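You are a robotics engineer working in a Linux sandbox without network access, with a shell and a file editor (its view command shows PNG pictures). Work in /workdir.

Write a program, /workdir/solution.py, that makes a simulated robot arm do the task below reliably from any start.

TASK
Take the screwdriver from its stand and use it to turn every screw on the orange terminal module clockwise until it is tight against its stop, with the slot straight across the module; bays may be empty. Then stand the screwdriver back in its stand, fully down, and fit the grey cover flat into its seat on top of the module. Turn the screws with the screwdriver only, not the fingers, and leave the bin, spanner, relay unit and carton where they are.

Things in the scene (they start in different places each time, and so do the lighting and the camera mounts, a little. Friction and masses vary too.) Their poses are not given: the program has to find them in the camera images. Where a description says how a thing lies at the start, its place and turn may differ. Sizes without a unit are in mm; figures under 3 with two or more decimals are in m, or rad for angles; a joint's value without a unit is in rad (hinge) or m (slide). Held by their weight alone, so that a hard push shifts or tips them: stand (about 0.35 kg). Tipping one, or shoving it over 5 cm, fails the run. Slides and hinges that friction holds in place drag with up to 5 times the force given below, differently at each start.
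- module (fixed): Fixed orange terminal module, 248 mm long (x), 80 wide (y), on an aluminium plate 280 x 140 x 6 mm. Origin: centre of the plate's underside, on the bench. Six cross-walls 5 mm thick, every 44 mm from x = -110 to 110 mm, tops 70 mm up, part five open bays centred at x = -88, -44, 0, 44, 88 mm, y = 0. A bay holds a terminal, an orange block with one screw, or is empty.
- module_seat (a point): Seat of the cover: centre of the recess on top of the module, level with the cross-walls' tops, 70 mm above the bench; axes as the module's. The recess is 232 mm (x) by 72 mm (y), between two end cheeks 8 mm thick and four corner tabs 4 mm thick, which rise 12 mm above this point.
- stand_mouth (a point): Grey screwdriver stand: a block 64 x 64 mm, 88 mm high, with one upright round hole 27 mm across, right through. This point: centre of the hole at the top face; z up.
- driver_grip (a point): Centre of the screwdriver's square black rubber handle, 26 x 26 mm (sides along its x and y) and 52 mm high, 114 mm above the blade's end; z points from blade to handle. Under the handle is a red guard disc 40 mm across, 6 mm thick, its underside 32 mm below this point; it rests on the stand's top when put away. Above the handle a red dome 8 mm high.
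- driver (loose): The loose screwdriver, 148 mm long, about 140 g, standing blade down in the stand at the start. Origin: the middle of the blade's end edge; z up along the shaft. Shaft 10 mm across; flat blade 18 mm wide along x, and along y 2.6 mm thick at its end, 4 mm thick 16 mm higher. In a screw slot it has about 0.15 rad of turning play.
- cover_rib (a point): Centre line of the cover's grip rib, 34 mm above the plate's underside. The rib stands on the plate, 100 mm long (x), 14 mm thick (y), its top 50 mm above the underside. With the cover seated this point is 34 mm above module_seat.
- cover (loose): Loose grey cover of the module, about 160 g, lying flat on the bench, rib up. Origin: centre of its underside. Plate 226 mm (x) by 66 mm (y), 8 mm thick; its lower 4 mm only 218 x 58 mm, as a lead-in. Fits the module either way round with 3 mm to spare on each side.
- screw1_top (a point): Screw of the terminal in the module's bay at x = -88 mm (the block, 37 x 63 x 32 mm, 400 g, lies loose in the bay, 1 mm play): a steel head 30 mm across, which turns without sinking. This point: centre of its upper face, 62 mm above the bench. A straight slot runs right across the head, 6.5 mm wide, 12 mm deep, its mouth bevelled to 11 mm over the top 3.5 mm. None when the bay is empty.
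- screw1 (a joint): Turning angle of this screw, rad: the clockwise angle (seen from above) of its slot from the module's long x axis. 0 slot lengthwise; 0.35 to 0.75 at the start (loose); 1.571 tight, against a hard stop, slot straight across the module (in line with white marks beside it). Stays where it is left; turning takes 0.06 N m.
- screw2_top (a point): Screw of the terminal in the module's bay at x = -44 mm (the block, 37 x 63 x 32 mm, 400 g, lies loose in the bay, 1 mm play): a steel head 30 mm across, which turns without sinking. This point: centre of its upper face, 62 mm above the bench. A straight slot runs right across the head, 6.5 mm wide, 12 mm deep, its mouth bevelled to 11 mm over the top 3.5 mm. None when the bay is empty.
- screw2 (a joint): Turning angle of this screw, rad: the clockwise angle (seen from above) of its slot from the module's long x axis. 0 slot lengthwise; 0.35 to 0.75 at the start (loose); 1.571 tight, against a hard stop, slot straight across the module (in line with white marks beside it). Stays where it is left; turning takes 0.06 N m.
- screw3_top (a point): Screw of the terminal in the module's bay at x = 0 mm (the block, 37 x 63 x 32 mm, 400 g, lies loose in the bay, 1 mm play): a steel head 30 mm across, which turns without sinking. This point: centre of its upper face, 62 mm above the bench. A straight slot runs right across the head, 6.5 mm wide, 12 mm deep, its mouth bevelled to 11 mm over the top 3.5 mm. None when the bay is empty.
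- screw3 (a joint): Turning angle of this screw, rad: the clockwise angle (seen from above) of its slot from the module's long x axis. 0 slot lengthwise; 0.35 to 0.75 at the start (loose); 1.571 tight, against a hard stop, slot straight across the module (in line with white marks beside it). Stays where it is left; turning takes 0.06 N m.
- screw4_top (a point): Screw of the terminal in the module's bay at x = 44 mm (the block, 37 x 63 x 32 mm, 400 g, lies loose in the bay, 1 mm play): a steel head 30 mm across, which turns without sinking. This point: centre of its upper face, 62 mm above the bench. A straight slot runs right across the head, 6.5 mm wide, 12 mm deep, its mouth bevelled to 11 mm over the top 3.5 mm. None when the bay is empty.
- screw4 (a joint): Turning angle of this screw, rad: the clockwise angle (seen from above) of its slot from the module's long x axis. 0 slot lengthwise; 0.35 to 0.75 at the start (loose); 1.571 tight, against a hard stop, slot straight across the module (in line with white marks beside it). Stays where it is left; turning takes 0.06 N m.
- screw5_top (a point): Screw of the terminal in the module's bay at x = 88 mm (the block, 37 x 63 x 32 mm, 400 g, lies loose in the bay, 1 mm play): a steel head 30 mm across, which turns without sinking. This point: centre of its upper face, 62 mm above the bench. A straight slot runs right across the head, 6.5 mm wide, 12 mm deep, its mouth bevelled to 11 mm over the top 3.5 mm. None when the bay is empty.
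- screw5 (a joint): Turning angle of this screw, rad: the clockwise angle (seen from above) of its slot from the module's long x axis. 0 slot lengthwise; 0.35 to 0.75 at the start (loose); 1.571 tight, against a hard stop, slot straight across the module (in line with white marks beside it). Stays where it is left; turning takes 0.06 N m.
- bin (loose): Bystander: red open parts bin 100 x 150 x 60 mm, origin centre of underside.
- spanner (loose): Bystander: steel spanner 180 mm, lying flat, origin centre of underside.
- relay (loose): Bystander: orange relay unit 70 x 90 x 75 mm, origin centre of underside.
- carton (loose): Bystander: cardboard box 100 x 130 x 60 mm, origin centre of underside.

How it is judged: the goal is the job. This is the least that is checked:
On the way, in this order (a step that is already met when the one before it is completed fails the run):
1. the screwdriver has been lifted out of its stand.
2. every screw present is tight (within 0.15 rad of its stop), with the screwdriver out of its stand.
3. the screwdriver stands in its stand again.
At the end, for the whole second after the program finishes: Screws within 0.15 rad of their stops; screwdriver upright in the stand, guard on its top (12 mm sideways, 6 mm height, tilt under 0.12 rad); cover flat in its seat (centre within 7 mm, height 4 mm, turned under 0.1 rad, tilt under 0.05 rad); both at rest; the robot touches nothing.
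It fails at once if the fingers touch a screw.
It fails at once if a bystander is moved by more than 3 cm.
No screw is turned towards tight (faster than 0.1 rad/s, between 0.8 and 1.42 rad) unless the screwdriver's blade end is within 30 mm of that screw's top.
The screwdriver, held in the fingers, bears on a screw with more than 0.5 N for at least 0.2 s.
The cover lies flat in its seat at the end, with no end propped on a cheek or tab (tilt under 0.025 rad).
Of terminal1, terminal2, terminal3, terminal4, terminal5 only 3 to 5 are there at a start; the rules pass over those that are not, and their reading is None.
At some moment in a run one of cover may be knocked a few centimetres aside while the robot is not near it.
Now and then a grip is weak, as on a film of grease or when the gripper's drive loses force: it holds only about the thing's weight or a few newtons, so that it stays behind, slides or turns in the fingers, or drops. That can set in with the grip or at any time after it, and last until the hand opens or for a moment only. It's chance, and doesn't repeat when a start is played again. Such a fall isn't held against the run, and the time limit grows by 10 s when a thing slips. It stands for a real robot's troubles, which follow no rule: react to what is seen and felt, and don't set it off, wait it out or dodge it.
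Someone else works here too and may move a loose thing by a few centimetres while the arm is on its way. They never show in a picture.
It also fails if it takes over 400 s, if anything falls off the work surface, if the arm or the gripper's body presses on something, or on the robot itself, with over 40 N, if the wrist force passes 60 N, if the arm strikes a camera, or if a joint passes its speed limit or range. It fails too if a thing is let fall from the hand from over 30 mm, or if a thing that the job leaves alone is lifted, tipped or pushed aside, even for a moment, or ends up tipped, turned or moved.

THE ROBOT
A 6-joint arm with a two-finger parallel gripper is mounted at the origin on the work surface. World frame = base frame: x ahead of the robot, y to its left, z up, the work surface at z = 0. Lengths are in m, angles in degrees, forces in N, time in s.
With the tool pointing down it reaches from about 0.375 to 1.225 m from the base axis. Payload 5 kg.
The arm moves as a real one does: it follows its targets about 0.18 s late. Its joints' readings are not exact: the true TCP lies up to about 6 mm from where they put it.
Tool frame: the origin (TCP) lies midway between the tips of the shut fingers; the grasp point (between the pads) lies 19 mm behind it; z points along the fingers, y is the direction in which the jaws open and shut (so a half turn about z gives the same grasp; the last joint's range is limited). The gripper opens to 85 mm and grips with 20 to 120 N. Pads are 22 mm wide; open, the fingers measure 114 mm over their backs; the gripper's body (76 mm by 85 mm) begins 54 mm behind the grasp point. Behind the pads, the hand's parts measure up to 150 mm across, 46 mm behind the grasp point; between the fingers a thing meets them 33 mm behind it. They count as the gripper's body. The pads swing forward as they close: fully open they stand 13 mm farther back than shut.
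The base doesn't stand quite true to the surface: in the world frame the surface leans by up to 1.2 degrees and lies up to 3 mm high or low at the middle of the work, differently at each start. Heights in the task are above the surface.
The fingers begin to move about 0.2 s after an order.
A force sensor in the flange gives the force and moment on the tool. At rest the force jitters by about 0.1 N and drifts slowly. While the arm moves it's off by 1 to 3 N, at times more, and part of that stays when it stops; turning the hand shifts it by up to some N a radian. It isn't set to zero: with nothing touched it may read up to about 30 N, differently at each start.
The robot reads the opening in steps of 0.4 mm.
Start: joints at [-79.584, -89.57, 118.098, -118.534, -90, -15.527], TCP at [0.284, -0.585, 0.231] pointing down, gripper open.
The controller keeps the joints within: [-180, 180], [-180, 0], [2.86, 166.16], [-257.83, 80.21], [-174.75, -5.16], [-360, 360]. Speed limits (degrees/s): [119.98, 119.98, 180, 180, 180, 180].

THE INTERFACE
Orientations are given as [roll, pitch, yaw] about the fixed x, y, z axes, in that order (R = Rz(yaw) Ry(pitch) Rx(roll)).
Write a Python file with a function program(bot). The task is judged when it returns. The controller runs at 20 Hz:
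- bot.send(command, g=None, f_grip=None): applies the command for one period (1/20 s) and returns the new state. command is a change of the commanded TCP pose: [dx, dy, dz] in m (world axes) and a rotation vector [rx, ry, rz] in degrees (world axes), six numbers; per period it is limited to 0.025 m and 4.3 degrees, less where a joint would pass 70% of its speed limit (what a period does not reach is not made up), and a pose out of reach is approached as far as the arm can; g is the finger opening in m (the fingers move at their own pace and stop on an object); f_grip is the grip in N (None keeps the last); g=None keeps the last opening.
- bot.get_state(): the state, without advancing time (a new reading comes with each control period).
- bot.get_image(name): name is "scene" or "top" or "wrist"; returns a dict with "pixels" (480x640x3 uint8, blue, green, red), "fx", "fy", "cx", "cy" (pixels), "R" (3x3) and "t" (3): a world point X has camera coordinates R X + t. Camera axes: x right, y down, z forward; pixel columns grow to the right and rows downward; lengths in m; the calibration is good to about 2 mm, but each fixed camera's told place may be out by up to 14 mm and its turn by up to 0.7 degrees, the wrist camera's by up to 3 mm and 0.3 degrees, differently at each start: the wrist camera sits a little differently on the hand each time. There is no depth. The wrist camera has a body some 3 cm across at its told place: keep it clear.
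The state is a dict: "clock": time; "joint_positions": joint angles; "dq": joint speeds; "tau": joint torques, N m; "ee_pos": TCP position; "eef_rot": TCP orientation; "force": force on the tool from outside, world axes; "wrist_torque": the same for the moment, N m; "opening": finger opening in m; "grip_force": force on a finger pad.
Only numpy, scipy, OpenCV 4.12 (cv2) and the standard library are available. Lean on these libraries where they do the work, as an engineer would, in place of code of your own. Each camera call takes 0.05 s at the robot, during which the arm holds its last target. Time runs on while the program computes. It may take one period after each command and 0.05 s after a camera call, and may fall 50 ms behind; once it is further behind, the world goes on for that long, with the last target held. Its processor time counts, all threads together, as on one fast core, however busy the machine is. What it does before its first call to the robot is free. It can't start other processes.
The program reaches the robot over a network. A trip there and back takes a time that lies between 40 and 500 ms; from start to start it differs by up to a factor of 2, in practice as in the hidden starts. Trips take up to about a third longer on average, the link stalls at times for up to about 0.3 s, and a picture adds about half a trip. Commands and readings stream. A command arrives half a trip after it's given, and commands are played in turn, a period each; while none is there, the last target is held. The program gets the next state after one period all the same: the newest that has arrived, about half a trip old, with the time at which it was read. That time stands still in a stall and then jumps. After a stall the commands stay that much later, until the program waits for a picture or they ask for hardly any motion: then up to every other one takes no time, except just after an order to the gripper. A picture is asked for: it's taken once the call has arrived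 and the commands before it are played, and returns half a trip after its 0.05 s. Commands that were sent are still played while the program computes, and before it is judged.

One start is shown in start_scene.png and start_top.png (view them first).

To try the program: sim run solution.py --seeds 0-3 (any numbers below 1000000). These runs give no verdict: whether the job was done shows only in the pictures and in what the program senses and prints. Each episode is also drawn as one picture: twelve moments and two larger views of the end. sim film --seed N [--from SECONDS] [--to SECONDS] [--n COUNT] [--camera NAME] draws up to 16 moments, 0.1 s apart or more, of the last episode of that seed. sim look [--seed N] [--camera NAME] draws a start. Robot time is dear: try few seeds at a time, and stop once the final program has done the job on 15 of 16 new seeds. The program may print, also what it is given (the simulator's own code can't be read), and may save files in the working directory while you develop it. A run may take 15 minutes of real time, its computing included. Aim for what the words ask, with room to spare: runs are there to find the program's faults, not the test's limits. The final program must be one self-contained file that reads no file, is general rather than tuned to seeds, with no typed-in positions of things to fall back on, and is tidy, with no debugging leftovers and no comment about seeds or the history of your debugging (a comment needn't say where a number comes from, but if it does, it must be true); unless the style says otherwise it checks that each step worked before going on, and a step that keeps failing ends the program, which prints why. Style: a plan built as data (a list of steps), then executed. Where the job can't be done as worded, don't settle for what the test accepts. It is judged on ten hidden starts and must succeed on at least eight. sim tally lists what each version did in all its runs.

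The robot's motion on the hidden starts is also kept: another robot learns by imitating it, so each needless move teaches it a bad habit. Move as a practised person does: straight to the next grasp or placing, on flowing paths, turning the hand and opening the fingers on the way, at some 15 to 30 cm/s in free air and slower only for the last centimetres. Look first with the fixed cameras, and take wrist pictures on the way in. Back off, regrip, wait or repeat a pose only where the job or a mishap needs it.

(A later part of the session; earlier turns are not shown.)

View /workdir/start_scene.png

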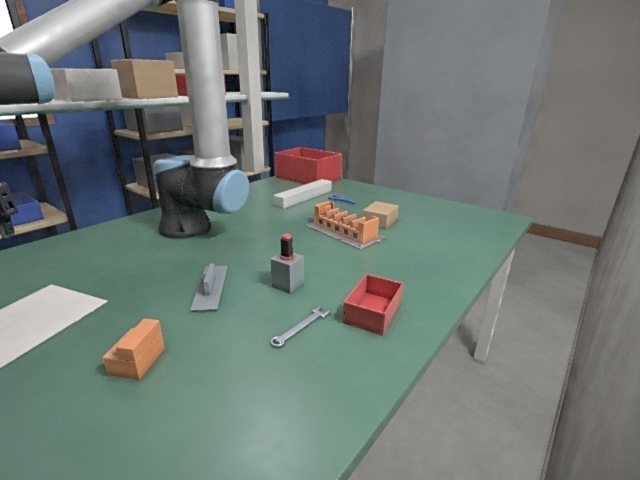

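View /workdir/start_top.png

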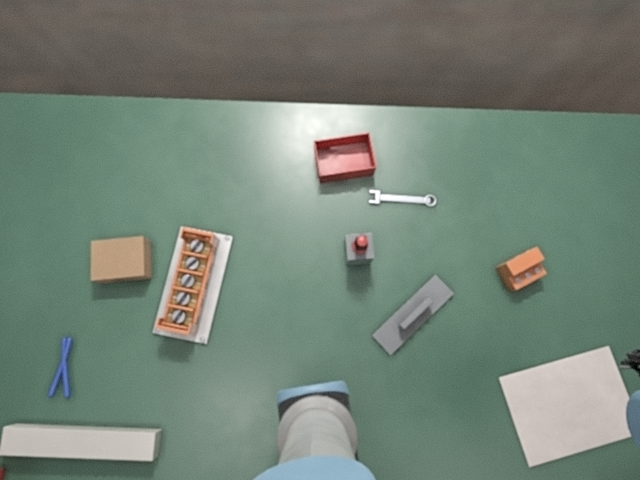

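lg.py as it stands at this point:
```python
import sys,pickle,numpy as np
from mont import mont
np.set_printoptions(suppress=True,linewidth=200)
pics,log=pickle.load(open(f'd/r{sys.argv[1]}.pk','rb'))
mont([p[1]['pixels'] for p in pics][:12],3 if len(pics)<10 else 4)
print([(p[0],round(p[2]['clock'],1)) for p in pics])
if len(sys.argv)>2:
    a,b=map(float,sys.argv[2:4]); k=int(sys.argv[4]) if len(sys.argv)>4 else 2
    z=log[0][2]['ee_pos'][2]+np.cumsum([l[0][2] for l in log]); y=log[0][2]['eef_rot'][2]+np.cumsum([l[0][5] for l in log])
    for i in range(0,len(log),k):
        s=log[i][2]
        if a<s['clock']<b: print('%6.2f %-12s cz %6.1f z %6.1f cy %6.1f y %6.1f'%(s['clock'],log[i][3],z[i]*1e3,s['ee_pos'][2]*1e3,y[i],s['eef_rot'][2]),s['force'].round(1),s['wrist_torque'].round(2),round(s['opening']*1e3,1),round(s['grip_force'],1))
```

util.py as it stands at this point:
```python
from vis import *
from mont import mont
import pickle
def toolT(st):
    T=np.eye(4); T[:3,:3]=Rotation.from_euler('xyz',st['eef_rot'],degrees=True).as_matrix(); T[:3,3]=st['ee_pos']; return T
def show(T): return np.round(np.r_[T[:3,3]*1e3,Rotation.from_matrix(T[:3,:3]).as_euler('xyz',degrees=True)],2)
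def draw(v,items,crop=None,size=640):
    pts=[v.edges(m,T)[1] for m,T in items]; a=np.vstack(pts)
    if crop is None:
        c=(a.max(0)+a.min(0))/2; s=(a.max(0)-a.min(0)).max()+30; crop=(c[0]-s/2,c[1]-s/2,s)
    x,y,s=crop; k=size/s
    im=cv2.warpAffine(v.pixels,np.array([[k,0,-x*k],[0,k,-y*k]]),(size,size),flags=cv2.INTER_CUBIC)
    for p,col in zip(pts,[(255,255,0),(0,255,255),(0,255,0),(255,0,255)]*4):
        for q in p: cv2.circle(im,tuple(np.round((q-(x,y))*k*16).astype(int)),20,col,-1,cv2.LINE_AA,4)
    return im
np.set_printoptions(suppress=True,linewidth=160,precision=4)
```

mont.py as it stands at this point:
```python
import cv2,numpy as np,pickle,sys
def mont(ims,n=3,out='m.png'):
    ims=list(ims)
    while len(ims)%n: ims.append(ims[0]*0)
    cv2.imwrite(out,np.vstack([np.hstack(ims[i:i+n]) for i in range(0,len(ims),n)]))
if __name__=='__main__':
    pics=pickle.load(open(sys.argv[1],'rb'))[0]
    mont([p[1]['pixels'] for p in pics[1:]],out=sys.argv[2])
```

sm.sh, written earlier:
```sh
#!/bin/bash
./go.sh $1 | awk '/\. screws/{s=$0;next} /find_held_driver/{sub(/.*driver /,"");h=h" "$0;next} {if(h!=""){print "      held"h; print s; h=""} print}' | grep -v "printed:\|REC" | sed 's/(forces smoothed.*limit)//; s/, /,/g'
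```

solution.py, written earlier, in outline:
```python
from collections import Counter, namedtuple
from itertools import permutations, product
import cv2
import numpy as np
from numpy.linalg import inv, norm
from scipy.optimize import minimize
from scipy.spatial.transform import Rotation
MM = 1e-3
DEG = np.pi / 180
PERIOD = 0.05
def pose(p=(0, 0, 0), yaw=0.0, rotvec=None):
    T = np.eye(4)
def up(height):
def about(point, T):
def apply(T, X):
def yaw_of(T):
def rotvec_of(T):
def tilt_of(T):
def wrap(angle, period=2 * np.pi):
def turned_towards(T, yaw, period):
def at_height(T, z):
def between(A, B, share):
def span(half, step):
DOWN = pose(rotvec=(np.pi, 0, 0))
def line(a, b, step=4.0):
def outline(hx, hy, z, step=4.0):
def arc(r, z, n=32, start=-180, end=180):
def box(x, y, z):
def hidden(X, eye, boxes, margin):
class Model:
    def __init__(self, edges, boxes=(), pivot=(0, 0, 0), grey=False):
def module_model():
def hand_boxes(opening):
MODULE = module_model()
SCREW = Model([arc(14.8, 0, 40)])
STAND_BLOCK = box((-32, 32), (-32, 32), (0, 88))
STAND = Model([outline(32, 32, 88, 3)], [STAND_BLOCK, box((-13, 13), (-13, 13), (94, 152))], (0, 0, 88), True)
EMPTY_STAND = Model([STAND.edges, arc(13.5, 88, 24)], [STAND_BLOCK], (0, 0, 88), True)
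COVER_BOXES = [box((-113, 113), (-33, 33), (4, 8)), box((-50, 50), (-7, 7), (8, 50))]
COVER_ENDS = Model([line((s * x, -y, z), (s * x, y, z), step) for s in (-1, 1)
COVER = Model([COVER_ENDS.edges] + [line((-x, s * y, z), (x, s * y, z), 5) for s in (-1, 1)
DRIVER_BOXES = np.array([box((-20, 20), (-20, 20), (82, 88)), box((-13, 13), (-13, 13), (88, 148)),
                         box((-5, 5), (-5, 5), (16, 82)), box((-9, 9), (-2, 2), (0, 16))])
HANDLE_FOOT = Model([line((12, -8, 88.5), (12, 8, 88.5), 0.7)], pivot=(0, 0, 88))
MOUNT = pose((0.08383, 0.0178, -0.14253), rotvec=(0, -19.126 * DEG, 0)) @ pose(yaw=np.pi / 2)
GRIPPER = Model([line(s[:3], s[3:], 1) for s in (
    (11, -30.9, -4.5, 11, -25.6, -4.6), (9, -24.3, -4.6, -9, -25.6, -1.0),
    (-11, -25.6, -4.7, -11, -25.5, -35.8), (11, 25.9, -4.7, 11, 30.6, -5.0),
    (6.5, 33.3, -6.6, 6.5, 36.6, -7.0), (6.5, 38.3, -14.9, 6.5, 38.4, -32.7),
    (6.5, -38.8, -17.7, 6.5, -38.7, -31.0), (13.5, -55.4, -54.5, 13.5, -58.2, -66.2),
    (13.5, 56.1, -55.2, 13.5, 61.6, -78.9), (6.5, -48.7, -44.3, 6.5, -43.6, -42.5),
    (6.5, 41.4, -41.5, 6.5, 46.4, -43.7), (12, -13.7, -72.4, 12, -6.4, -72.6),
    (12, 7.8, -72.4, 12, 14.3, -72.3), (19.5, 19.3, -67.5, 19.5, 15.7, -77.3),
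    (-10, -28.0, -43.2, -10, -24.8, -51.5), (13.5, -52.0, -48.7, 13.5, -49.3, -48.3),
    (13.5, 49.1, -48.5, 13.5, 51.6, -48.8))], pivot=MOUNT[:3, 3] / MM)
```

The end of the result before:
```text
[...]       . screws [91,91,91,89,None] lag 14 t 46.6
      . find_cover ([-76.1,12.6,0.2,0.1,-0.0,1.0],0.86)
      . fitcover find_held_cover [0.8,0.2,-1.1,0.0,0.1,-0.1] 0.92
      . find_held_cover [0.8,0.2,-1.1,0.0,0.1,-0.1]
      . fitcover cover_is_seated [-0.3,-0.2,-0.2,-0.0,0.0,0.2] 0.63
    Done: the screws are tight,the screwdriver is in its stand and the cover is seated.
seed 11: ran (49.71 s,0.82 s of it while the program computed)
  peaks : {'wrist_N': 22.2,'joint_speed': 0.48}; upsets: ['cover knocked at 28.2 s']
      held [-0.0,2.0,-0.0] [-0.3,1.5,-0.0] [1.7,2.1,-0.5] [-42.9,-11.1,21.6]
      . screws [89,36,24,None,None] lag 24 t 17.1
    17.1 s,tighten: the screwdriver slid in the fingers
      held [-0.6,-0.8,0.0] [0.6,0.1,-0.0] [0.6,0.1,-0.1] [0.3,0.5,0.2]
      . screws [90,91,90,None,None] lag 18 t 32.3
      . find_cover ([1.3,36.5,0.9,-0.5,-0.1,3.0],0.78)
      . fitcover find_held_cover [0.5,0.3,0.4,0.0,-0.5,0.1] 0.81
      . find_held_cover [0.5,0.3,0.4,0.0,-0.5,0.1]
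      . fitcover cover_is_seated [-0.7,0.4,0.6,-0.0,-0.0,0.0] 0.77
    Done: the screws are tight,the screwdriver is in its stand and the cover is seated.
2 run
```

```bash
cd /workdir; sed 's/k\[0\]==11: a.order={.g.:0.0}/k[0]==14: a.order={"g":0.0}/; s/a.order={.g.:.04}/a.order={"g":.085}/; s/==14/==24/' inj1.py > inj2.py; cat > inj3.py <<'E'

# fault injection: stand the blade on the bench half way to the module, tilted, and let it topple
_gm=Job.go_to_module; _n=[0]
def gm(s):
    _n[0]+=1
    if _n[0]==1:
        a=s.arm; p=s.stand[:3,3]+(-0.13,0,0.002); az=(s.stand[1,3]*1e4)%6.28
        D=pose(p)@pose(rotvec=(0.0,0.0,wrap(az,2*np.pi)*0.8))@pose(rotvec=(0,0.5,0))
        a.move(Leg(s.holding(up(.11)@D)),Leg(s.holding(D),BRISK)); a.release(); a.wait(lambda:False,.6); a.move(Leg(up(.12)@a.target)); a.grip(HANDLE_WIDTH)
    return _gm(s)
Job.go_to_module=gm
E
EXTRA=inj2.py ./sm.sh 11; cp d/r11.pk d/r911.pk; EXTRA=inj3.py ./sm.sh 7-8
```

```text
seed 11: ran (85.93 s,1.23 s of it while the program computed)
  peaks : {'wrist_N': 31.08,'joint_speed': 0.56}; upsets: ['cover knocked at 28.2 s']
      held [-0.3,1.9,0.1] [0.1,1.5,-0.2] [1.1,2.1,-0.4]
      . screws [90,35,25,None,None] lag 24 t 15.0
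    17.4 s,tighten: the handle turned in the fingers
    18.9 s,regrip: the screwdriver dropped
      . fit_free_driver ([500.1,-77.0,-2.6,-3.4,-82.7,-3.7],83,0.7)
      . fit_free_driver ([498.6,-76.0,-1.0,140.0,-9.1,105.1],106,0.79)
      . find_free_driver [498.6,-76.0,-1.0,140.0,-9.1,105.1]
      . fit_free_driver ([498.1,-72.7,4.0,145.0,-5.2,102.2],110,0.66)
      held [0.9,0.7,2.6]
      . screws [90,35,25,None,None] lag 24 t 15.0
    36.4 s,stow_driver: the blade missed the stand's hole
      held [-52.2,16.1,23.8] [0.4,1.5,0.4]
      . screws [90,35,25,None,None] lag 24 t 15.0
    47.0 s,lift_driver: the blade lies crosswise in the hand
      held [-0.1,1.9,-0.1] [-0.4,1.3,-0.1] [0.6,2.0,-0.2] [0.5,2.0,-0.1] [0.5,2.4,0.0]
      . screws [90,90,91,None,None] lag 22 t 68.7
      . find_cover ([1.1,36.2,1.4,-0.6,-0.3,3.1],0.79)
      . fitcover find_held_cover [0.6,0.3,0.2,0.0,-0.1,0.0] 0.85
      . find_held_cover [0.6,0.3,0.2,0.0,-0.1,0.0]
      . fitcover cover_is_seated [-0.4,0.4,0.3,-0.0,-0.1,-0.1] 0.82
    Done: the screws are tight,the screwdriver is in its stand and the cover is seated.
1 run
seed 7: stopped at 18.72 s: the force at the wrist passed 60 N (18.72 s,0.4 s of it while the program computed)
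  peaks : {'wrist_N': 69.2,'joint_speed': 0.48}; upsets: ['cover knocked at 12.8 s']
      held [1.3,0.7,0.1]
      . screws [36,None,28,None,37] lag 14 t 0.0
    11.7 s,go_to_module: the screwdriver dropped
      . fit_free_driver ([573.6,-132.6,-3.0,-54.3,-70.4,-58.9],84,0.61)
      . fit_free_driver ([575.5,-131.6,5.1,97.7,-68.6,71.1],107,0.73)
      . find_free_driver [575.5,-131.6,5.1,97.7,-68.6,71.1]
      . fit_free_driver ([576.3,-130.8,10.8,100.2,-68.6,70.6],109,0.69)
seed 8: stopped at 42.88 s: the arm or the gripper's body pressed on something with over 40 N (42.88 s,0.85 s of it while the program computed)
  peaks : {'wrist_N': 59.18,'joint_speed': 0.67}; upsets: ['cover was moved 16 mm at 9.0 s','cover knocked at 25.6 s']
      held [-1.4,-0.6,0.8]
      . screws [31,None,40,23,43] lag 14 t 0.0
    12.1 s,go_to_module: the screwdriver dropped
      . fit_free_driver ([401.8,-163.3,4.4,68.0,-87.2,50.8],105,0.67)
      . fit_free_driver ([404.7,-162.5,3.9,-55.2,-42.1,-91.7],61,0.6)
      . find_free_driver [401.8,-163.3,4.4,68.0,-87.2,50.8]
      . fit_free_driver ([405.7,-162.1,14.2,71.9,-88.6,50.7],108,0.61)
      held [-5.4,0.7,3.0]
      . screws [31,None,40,23,43] lag 14 t 0.0
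    29.2 s,stow_driver: the blade missed the stand's hole
      held [-20.8,9.2,3.3]
      . screws [31,None,40,23,43] lag 14 t 0.0
    37.3 s,take_driver: the screwdriver is not in its stand
      . fit_free_driver ([350.3,-81.0,-5.9,-7.0,-60.7,-11.4],61,0.74)
      . fit_free_driver ([363.5,-83.0,10.7,119.1,-12.2,122.5],88,0.67)
      . find_free_driver [350.3,-81.0,-5.9,-7.0,-60.7,-11.4]
2 run
```

```bash
cd /workdir; python3 lg.py 7 16.5 19 3; cp m.png m2.png; python3 lg.py 8 20 43 6;  sim film --seed 8 --from 17 --to 42.8 --n 16
```

View /workdir/m.png

View /workdir/m2.png

```text
[('top:program', 0.3), ('wrist:take_driver', 3.4), ('wrist:lift_driver', 6.5), ('wrist:pick_up_driver', 13.6), ('wrist:pick_up_driver', 14.8), ('wrist:pick_up_driver', 18.0)]
 16.62 pick_up_driver cz  277.4 z  306.6 cy  103.9 y   77.6 [-4.1 -5.9  0.3] [-0.82  0.03  0.14] 49.9 0.0
 16.79 pick_up_driver cz  246.4 z  297.6 cy  106.4 y   87.1 [-3.9 -9.   0.6] [-1.07 -0.09  0.18] 49.9 0.0
 16.94 pick_up_driver cz  206.1 z  289.0 cy  106.5 y   96.2 [-5.6 -9.6  1.9] [-1.27 -0.25  0.21] 49.9 0.0
 17.09 pick_up_driver cz  165.6 z  272.6 cy  106.5 y  103.8 [-1.9 -9.5  1.5] [-1.39 -0.44  0.17] 49.9 0.0
 17.24 pick_up_driver cz  125.1 z  241.2 cy  106.5 y  107.1 [ -2.2 -10.3   1.1] [-1.41 -0.45  0.18] 49.9 0.0
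 17.38 pick_up_driver cz   90.3 z  207.2 cy  106.5 y  107.8 [ -3.8 -10.3   1.5] [-1.39 -0.43  0.19] 49.9 0.0
 17.53 pick_up_driver cz   79.4 z  164.9 cy  106.5 y  108.0 [-4.9 -8.1 -1. ] [-1.39 -0.43  0.2 ] 49.9 0.0
 18.22 pick_up_driver cz   78.1 z   79.4 cy  106.4 y  108.0 [ -4.3 -10.1   0.3] [-1.4  -0.43  0.22] 49.9 0.0
 18.38 pick_up_driver cz   68.4 z   79.2 cy  106.8 y  108.0 [-4.4 -9.6  0.5] [-1.39 -0.41  0.21] 49.9 0.0
 18.52 pick_up_driver cz   52.8 z   79.0 cy  107.3 y  108.0 [-4.1 -9.6  0.9] [-1.37 -0.4   0.23] 49.9 0.2
[('top:program', 0.4), ('wrist:take_driver', 3.6), ('wrist:lift_driver', 6.8), ('wrist:pick_up_driver', 14.5), ('wrist:pick_up_driver', 15.8), ('wrist:pick_up_driver', 18.9), ('wrist:go_to_stand', 27.3), ('wrist:go_to_stand', 31.9), ('wrist:take_driver', 37.3), ('wrist:pick_up_driver', 38.8), ('wrist:pick_up_driver', 40.1)]
 20.04 pick_up_driver cz   31.7 z   43.5 cy   74.7 y   76.0 [10.2  7.   6.6] [-1.38  0.25  0.01] 49.9 0.0
 20.33 pick_up_driver cz   27.8 z   34.7 cy   74.7 y   76.3 [10.4  4.3  6.7] [-1.39  0.26  0.02] 49.9 0.0
 20.63 pick_up_driver cz   23.9 z   30.6 cy   74.7 y   76.3 [10.5  5.8  6.4] [-1.38  0.25  0.02] 49.9 0.0
 20.94 pick_up_driver cz   19.9 z   26.5 cy   74.7 y   76.3 [10.9  5.8  6.7] [-1.39  0.26  0.02] 49.9 0.0
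 21.24 pick_up_driver cz   16.0 z   22.6 cy   74.7 y   76.3 [10.8  5.1  6.2] [-1.38  0.24  0.03] 49.9 0.0
 21.54 pick_up_driver cz   12.0 z   18.7 cy   74.7 y   76.3 [10.5  5.5  5.9] [-1.38  0.24  0.04] 49.9 0.0
 21.84 pick_up_driver cz    8.1 z   14.8 cy   74.7 y   76.3 [10.   5.9  6.6] [-1.38  0.25  0.02] 49.9 0.0
 22.14 pick_up_driver cz    5.4 z   10.8 cy   74.7 y   76.3 [9.8 4.9 6.6] [-1.39  0.27  0.02] 49.9 0.0
 22.44 grip         cz    5.3 z    7.0 cy   74.7 y   76.3 [11.2  6.3  5.8] [-1.38  0.24  0.01] 49.9 0.0
 22.73 grip         cz    5.3 z    5.4 cy   74.7 y   76.3 [10.3  5.4  6.4] [-1.38  0.24  0.02] 49.9 0.0
 23.04 pick_up_driver cz    5.5 z    5.4 cy   74.7 y   76.3 [10.4  5.3 10.7] [-0.66 -0.02 -0.05] 25.5 41.1
 23.34 pick_up_driver cz   27.2 z    5.4 cy   74.7 y   76.3 [10.2  5.3 11.1] [-0.66 -0.01 -0.05] 25.5 41.1
 23.63 pick_up_driver cz   59.9 z    9.5 cy   74.7 y   76.3 [9.6 5.9 2.7] [-1.68  0.31  0.02] 25.5 39.4
 23.95 pick_up_driver cz   78.1 z   38.2 cy   74.7 y   76.3 [10.1  5.2  4.2] [-1.68  0.3   0.02] 25.5 39.4
 24.24 go_to_stand  cz  105.6 z   67.5 cy   74.7 y   76.3 [9.9 6.3 3.7] [-1.66  0.31  0.02] 25.5 39.4
 24.53 go_to_stand  cz  184.2 z   79.2 cy   74.2 y   76.3 [10.4  5.8  3.8] [-1.79  0.33  0.03] 25.5 39.4
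 24.85 go_to_stand  cz  218.3 z  131.6 cy   61.9 y   76.3 [9.  5.3 4.2] [-1.72  0.3   0.03] 25.5 39.4
 25.14 go_to_stand  cz  240.4 z  195.6 cy   46.4 y   71.7 [10.6  4.7  2.2] [-1.58  0.38  0.05] 25.5 39.4
 25.45 go_to_stand  cz  257.7 z  223.7 cy   31.6 y   56.3 [12.1  5.1  2.2] [-1.02  0.42 -0.  ] 25.5 39.4
 25.74 go_to_stand  cz  252.7 z  245.1 cy   20.0 y   41.9 [8.4 3.9 4.6] [-0.36  0.29 -0.04] 25.5 39.4
 26.04 go_to_stand  cz  246.1 z  255.6 cy    8.7 y   28.4 [11.7  4.1  2.1] [ 0.04 -0.21 -0.08] 25.5 39.7
 26.32 go_to_stand  cz  238.8 z  251.0 cy   -2.5 y   18.8 [9.5 2.1 0.8] [ 0.06 -0.94 -0.09] 25.5 39.7
 26.63 go_to_stand  cz  217.8 z  246.5 cy   -6.1 y   11.1 [ 9.1  0.5 -0.2] [-0.04 -1.37 -0.08] 25.5 39.7
 27.69 stow_driver  cz  217.2 z  217.5 cy   -6.0 y  -11.0 [ 7.1 -0.4 -1.4] [-0.42 -2.12 -0.08] 25.5 39.8
 28.00 stow_driver  cz  208.5 z  217.2 cy   -6.0 y  -11.0 [ 6.4 -0.8 -1.3] [-0.41 -2.14 -0.07] 25.5 39.8
 28.29 stow_driver  cz  191.8 z  216.9 cy   -6.0 y  -11.0 [ 6.6 -0.2 -1.2] [-0.4  -2.01 -0.07] 25.5 39.8
 28.60 stow_driver  cz  182.1 z  200.2 cy   -6.0 y  -11.0 [ 6.8 -0.7 -1.2] [-0.4  -2.12 -0.06] 25.5 39.8
 28.88 stow_driver  cz  140.7 z  190.7 cy   -6.0 y  -11.0 [ 9.  -1.2 19.7] [ 0.55  2.57 -0.15] 25.5 41.2
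 29.19 back_off     cz  180.7 z  171.2 cy   -6.0 y  -11.0 [5.6 1.  7.2] [0.03 0.66 0.04] 25.5 39.7
 29.48 go_to_stand  cz  204.6 z  162.0 cy   -6.0 y  -10.9 [ 6.6 -1.4 -3.1] [-0.42 -2.16 -0.06] 25.5 39.6
 29.78 go_to_stand  cz  227.4 z  183.0 cy   -6.0 y  -11.0 [ 7.1 -1.  -3. ] [-0.45 -2.22 -0.07] 25.5 39.6
 30.08 go_to_stand  cz  249.2 z  209.6 cy   -6.0 y  -11.0 [ 6.9  0.2 -0.7] [-0.35 -1.81 -0.07] 25.5 39.6
 30.38 go_to_stand  cz  255.7 z  231.5 cy   -6.0 y  -11.1 [ 6.3 -0.7  0.6] [-0.21 -1.11 -0.1 ] 25.5 39.6
 30.68 go_to_stand  cz  247.2 z  252.1 cy   -6.1 y  -11.1 [ 5.7 -1.   2.6] [ 0.02 -0.06 -0.06] 25.5 39.6
 30.98 go_to_stand  cz  237.2 z  252.6 cy   -6.1 y  -11.1 [ 6.3 -0.8  2. ] [-0.11 -0.62 -0.07] 25.5 39.5
 31.29 go_to_stand  cz  216.5 z  243.8 cy   -6.1 y  -11.1 [ 7.1 -1.4  0.8] [-0.28 -1.49 -0.07] 25.5 39.5
 32.23 stow_driver  cz  216.7 z  216.4 cy   -6.1 y  -11.1 [ 6.8 -1.2 -1.5] [-0.41 -2.08 -0.07] 25.5 39.6
 32.54 stow_driver  cz  216.6 z  216.3 cy   -6.1 y  -11.1 [ 5.8 -0.5 -2.5] [-0.41 -2.07 -0.06] 25.5 39.6
 32.83 stow_driver  cz  190.6 z  216.7 cy   -6.1 y  -11.1 [ 7.1 -2.1 -1.5] [-0.4  -2.05 -0.06] 25.5 39.6
 33.14 stow_driver  cz  181.3 z  210.4 cy   -6.1 y  -11.1 [ 7.2 -0.7  0.4] [-0.36 -1.9  -0.07] 25.5 39.6
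 33.43 stow_driver  cz  162.6 z  187.3 cy   -6.1 y  -11.1 [ 6.8 -0.4 -1.2] [-0.39 -2.06 -0.06] 25.5 39.6
 33.73 stow_driver  cz  118.5 z  179.2 cy   -6.1 y  -11.1 [ 7.1 -1.6 -0.2] [-0.38 -1.94 -0.07] 25.5 39.6
 34.04 stow_driver  cz  100.7 z  148.0 cy   -6.1 y  -11.1 [ 7.1 -0.7 -1.3] [-0.39 -1.93 -0.08] 25.5 39.6
 34.34 release      cz  100.0 z  110.5 cy   -6.1 y  -11.1 [ 6.6 -0.7 -0.7] [-0.35 -1.75 -0.06] 25.5 39.6
 34.62 release      cz  100.0 z  103.0 cy   -6.1 y  -11.1 [ 1.2  3.2 51.1] [ 2.43 11.07 -0.57] 25.5 42.0
 34.93 stow_driver  cz  101.4 z  100.1 cy   -6.1 y  -11.1 [ 7.2 -0.9  0.5] [-0.32 -1.65 -0.08] 47.2 0.0
 35.22 stow_driver  cz  134.6 z  100.0 cy   -6.1 y  -11.1 [ 7.5 -0.9  0.9] [-0.32 -1.64 -0.08] 49.9 0.0
 35.53 travel       cz  148.3 z  109.5 cy   -6.1 y  -11.1 [ 6.6 -0.8 -0.6] [-0.33 -1.65 -0.07] 49.9 0.0
 35.82 travel       cz  184.6 z  139.7 cy   -5.2 y  -11.1 [ 9.  -1.2 -0.2] [-0.34 -1.65 -0.06] 49.9 0.0
 36.12 travel       cz  194.0 z  156.0 cy   -1.5 y  -11.0 [ 7.8 -0.9 -2.9] [-0.38 -1.8  -0.08] 49.9 0.0
 36.41 travel       cz  201.5 z  185.0 cy    2.3 y   -8.4 [ 8.6 -2.2  1.3] [-0.27 -1.47 -0.07] 49.9 0.0
 36.70 travel       cz  204.8 z  194.8 cy    4.0 y   -4.6 [ 8.8 -0.1  1.7] [-0.1  -0.87 -0.1 ] 49.9 0.0
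 37.66 travel       cz  244.6 z  204.8 cy    4.0 y   -0.0 [ 8.  -0.7  3.8] [ 0.03  0.06 -0.06] 49.9 0.0
 37.92 travel       cz  317.0 z  207.5 cy    4.0 y    0.0 [ 7.4 -0.4  2.4] [ 0.04  0.07 -0.08] 49.9 0.0
 38.24 travel       cz  359.7 z  262.1 cy    4.0 y    0.0 [8.3 0.8 4. ] [ 0.12  0.07 -0.09] 49.9 0.0
 39.09 travel       cz  360.0 z  359.9 cy    4.0 y   -0.0 [7.7 0.5 4.9] [ 0.04  0.07 -0.08] 49.9 0.0
 39.38 travel       cz  360.0 z  359.9 cy    4.0 y   -0.0 [ 7.4 -1.3  4.8] [-0.12  0.08 -0.08] 49.9 0.0
 40.35 pick_up_driver cz  357.3 z  360.0 cy    3.4 y    0.0 [ 7.7 -0.5  4.4] [ 0.05  0.08 -0.07] 49.9 0.0
 40.67 pick_up_driver cz  323.7 z  360.0 cy   -3.1 y   -0.0 [ 7.8 -0.5  4.3] [ 0.04  0.07 -0.07] 49.9 0.0
 40.96 pick_up_driver cz  310.0 z  344.5 cy   -4.8 y   -3.2 [8.5 0.8 3.5] [ 0.06 -0.15 -0.09] 49.9 0.0
 41.25 pick_up_driver cz  296.3 z  321.3 cy   -6.5 y   -7.4 [6.1 0.5 3.5] [ 0.09  0.25 -0.07] 49.9 0.0
 41.55 pick_up_driver cz  280.6 z  307.8 cy   -8.2 y   -9.3 [ 4.7 -0.7  5.6] [ 0.16  0.55 -0.07] 49.9 0.0
 41.85 pick_up_driver cz  214.4 z  295.1 cy   -8.5 y  -10.9 [ 6.4 -2.   6.3] [ 0.22  0.93 -0.09] 49.9 0.0
 42.16 pick_up_driver cz  133.4 z  272.8 cy   -8.5 y  -11.9 [3.1 1.1 6.9] [ 0.26  1.   -0.07] 49.9 0.0
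 42.44 pick_up_driver cz   90.1 z  204.4 cy   -8.5 y  -12.1 [5.7 0.4 8. ] [ 0.3   0.97 -0.07] 49.9 0.0
picture: /workdir/pics/part_1_8.png
```

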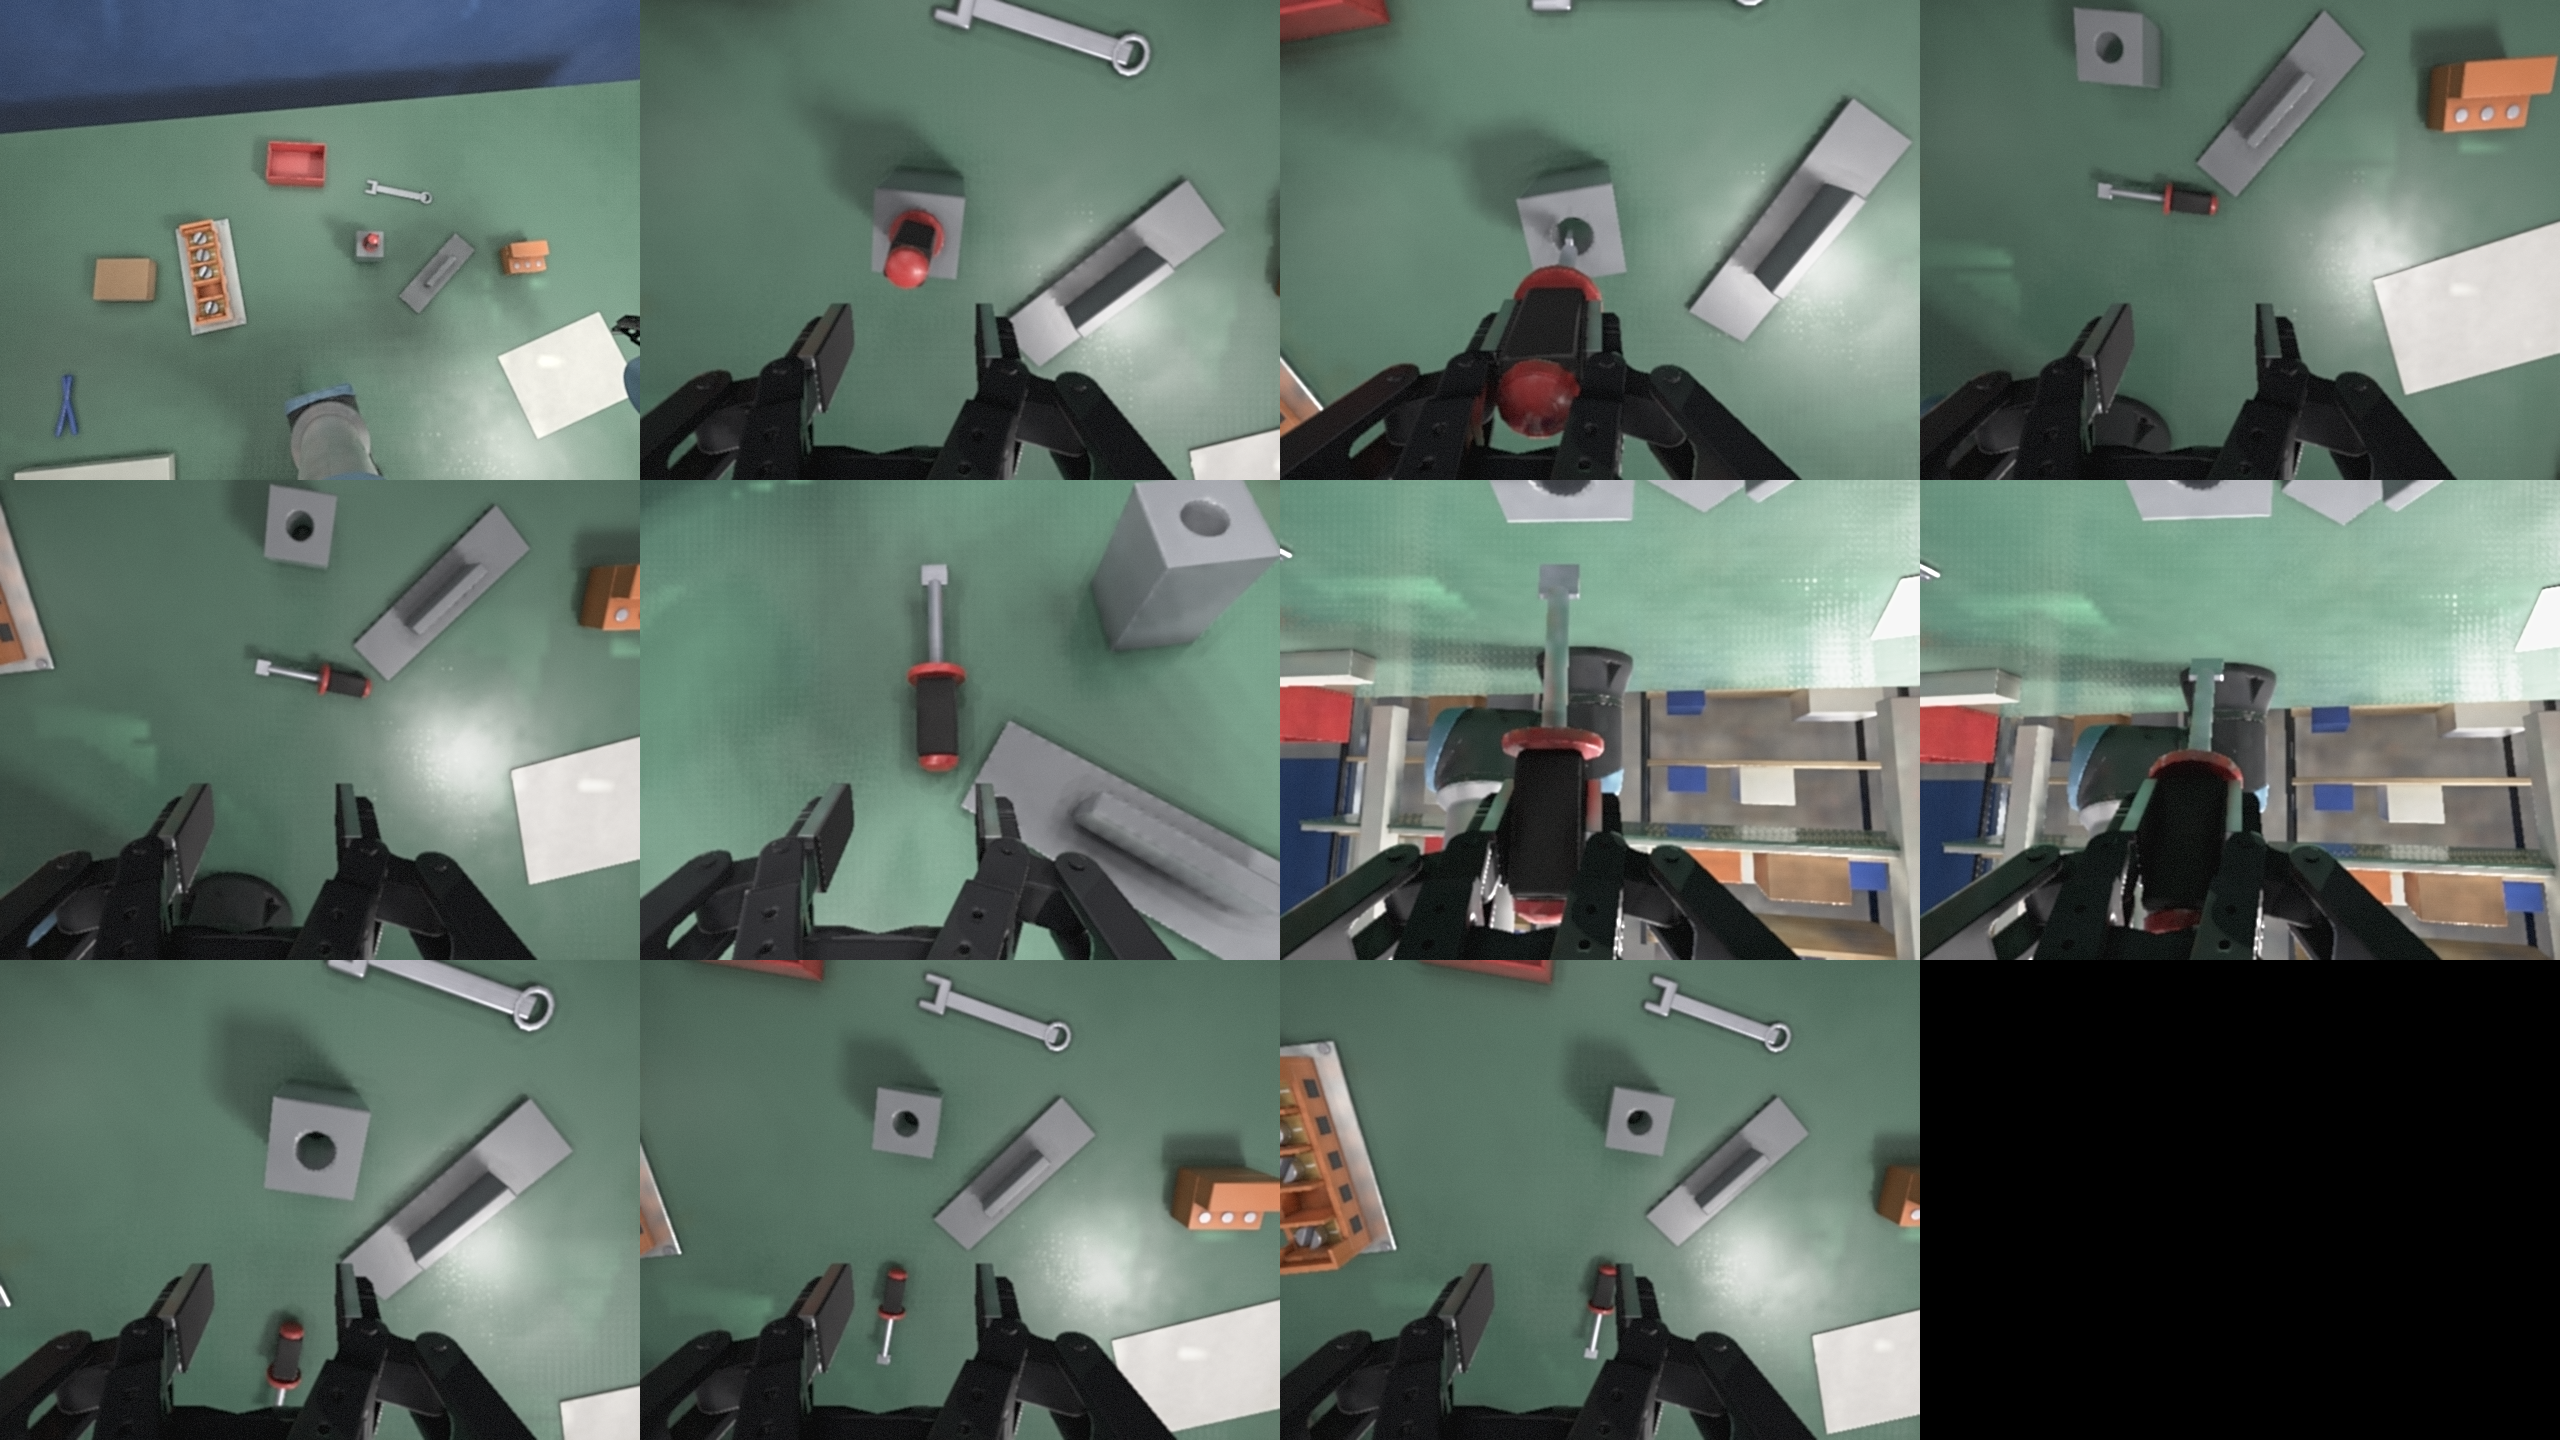

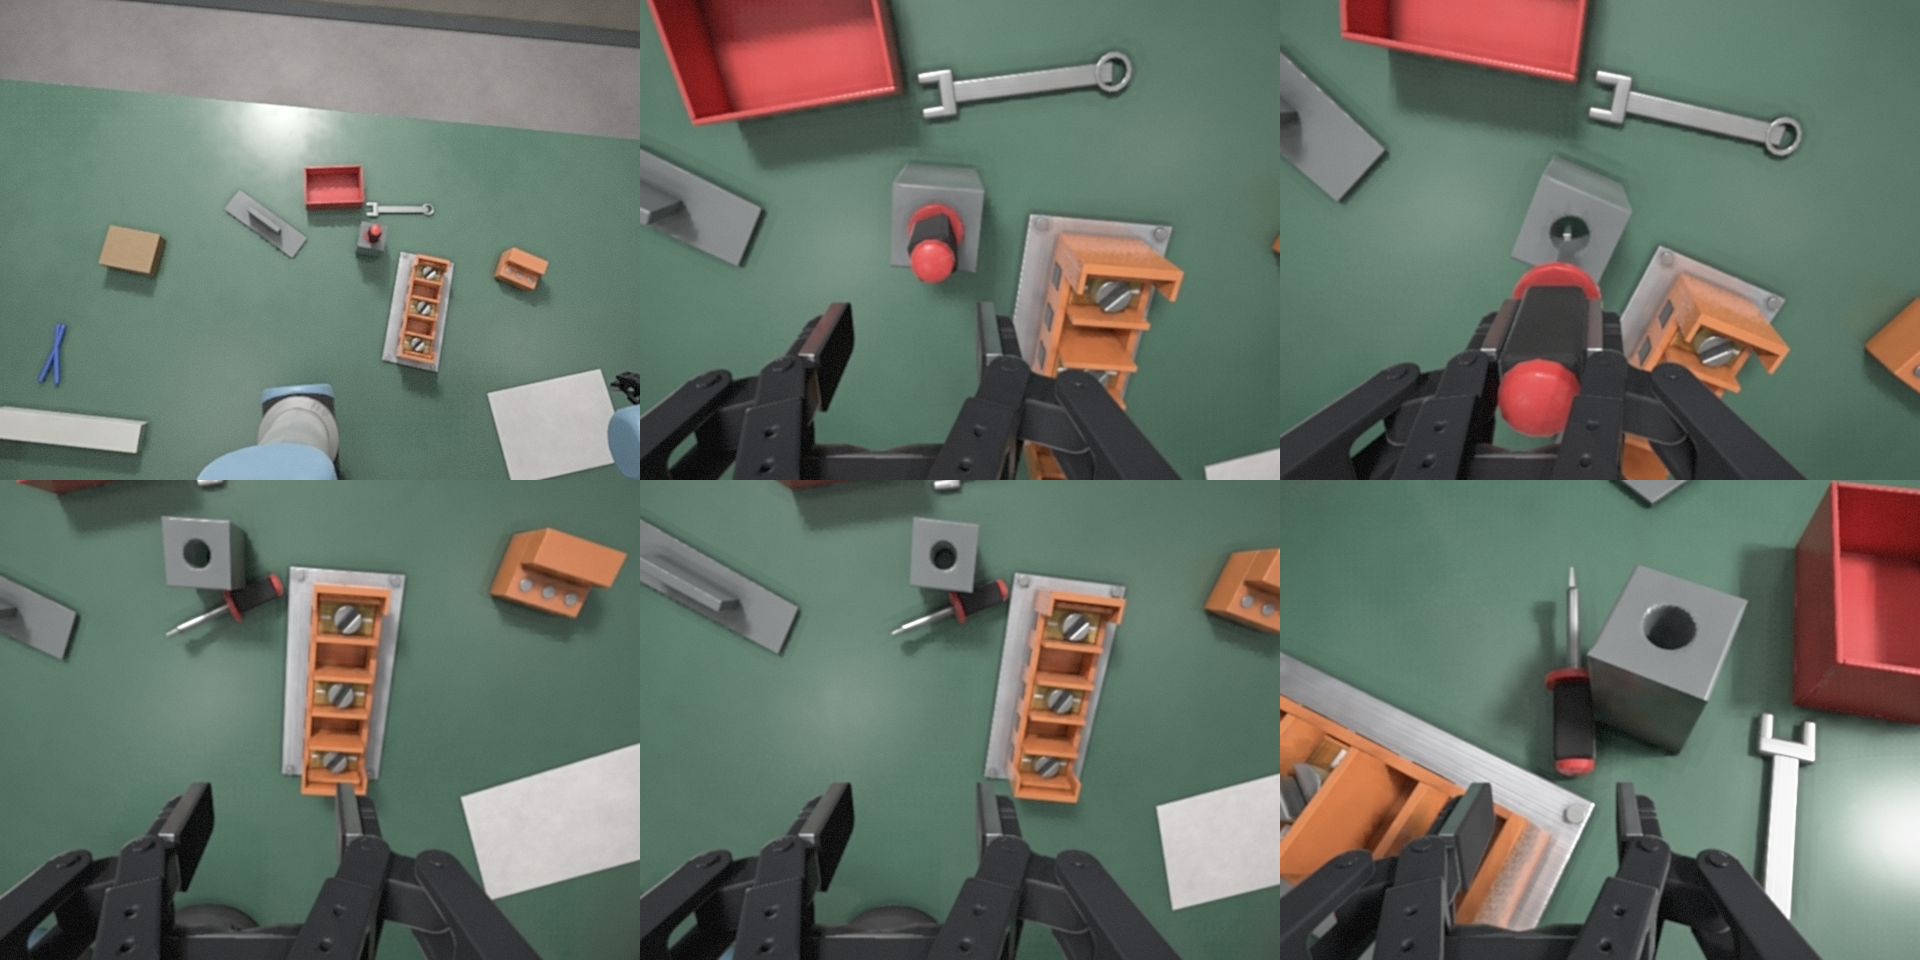

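```bash
cd /workdir; cat > t17.py <<'E'
from solution import *
import pickle
from util import mont,draw,show
o=[]
def views(sd):
    pics,log=pickle.load(open(f'd/r{sd}.pk','rb'))[:2]
    v=View(pics[1][1]); v.hand=inv(MOUNT@v.E); m=camera_mount(v); out=[]
    for p in pics[1:]:
        v=View(p[1]); H=v.hand=inv(MOUNT@v.E); v.E=inv(H@m); v.screens=[(H,hand_boxes(p[2]['opening']))]; v.tag=p[0]; out.append(v)
    return out,pics
if __name__=='__main__':
  for sd in (8,911):
    vs,_=views(sd)
    for v in [[v for v in vs if 'pick' in v.tag][2],[v for v in vs if 'go_to_stand' in v.tag][0]]:
        r=red_map(v); 
        y0=130 if 'pick' in v.tag else 230
        o+=[cv2.resize(v.pixels[y0:y0+240,190:370],(480,640),interpolation=cv2.INTER_CUBIC),cv2.resize(cv2.merge([r]*3)[y0:y0+240,190:370],(480,640))]
  mont(o,4)
E
python3 t17.py
```

View /workdir/m.png

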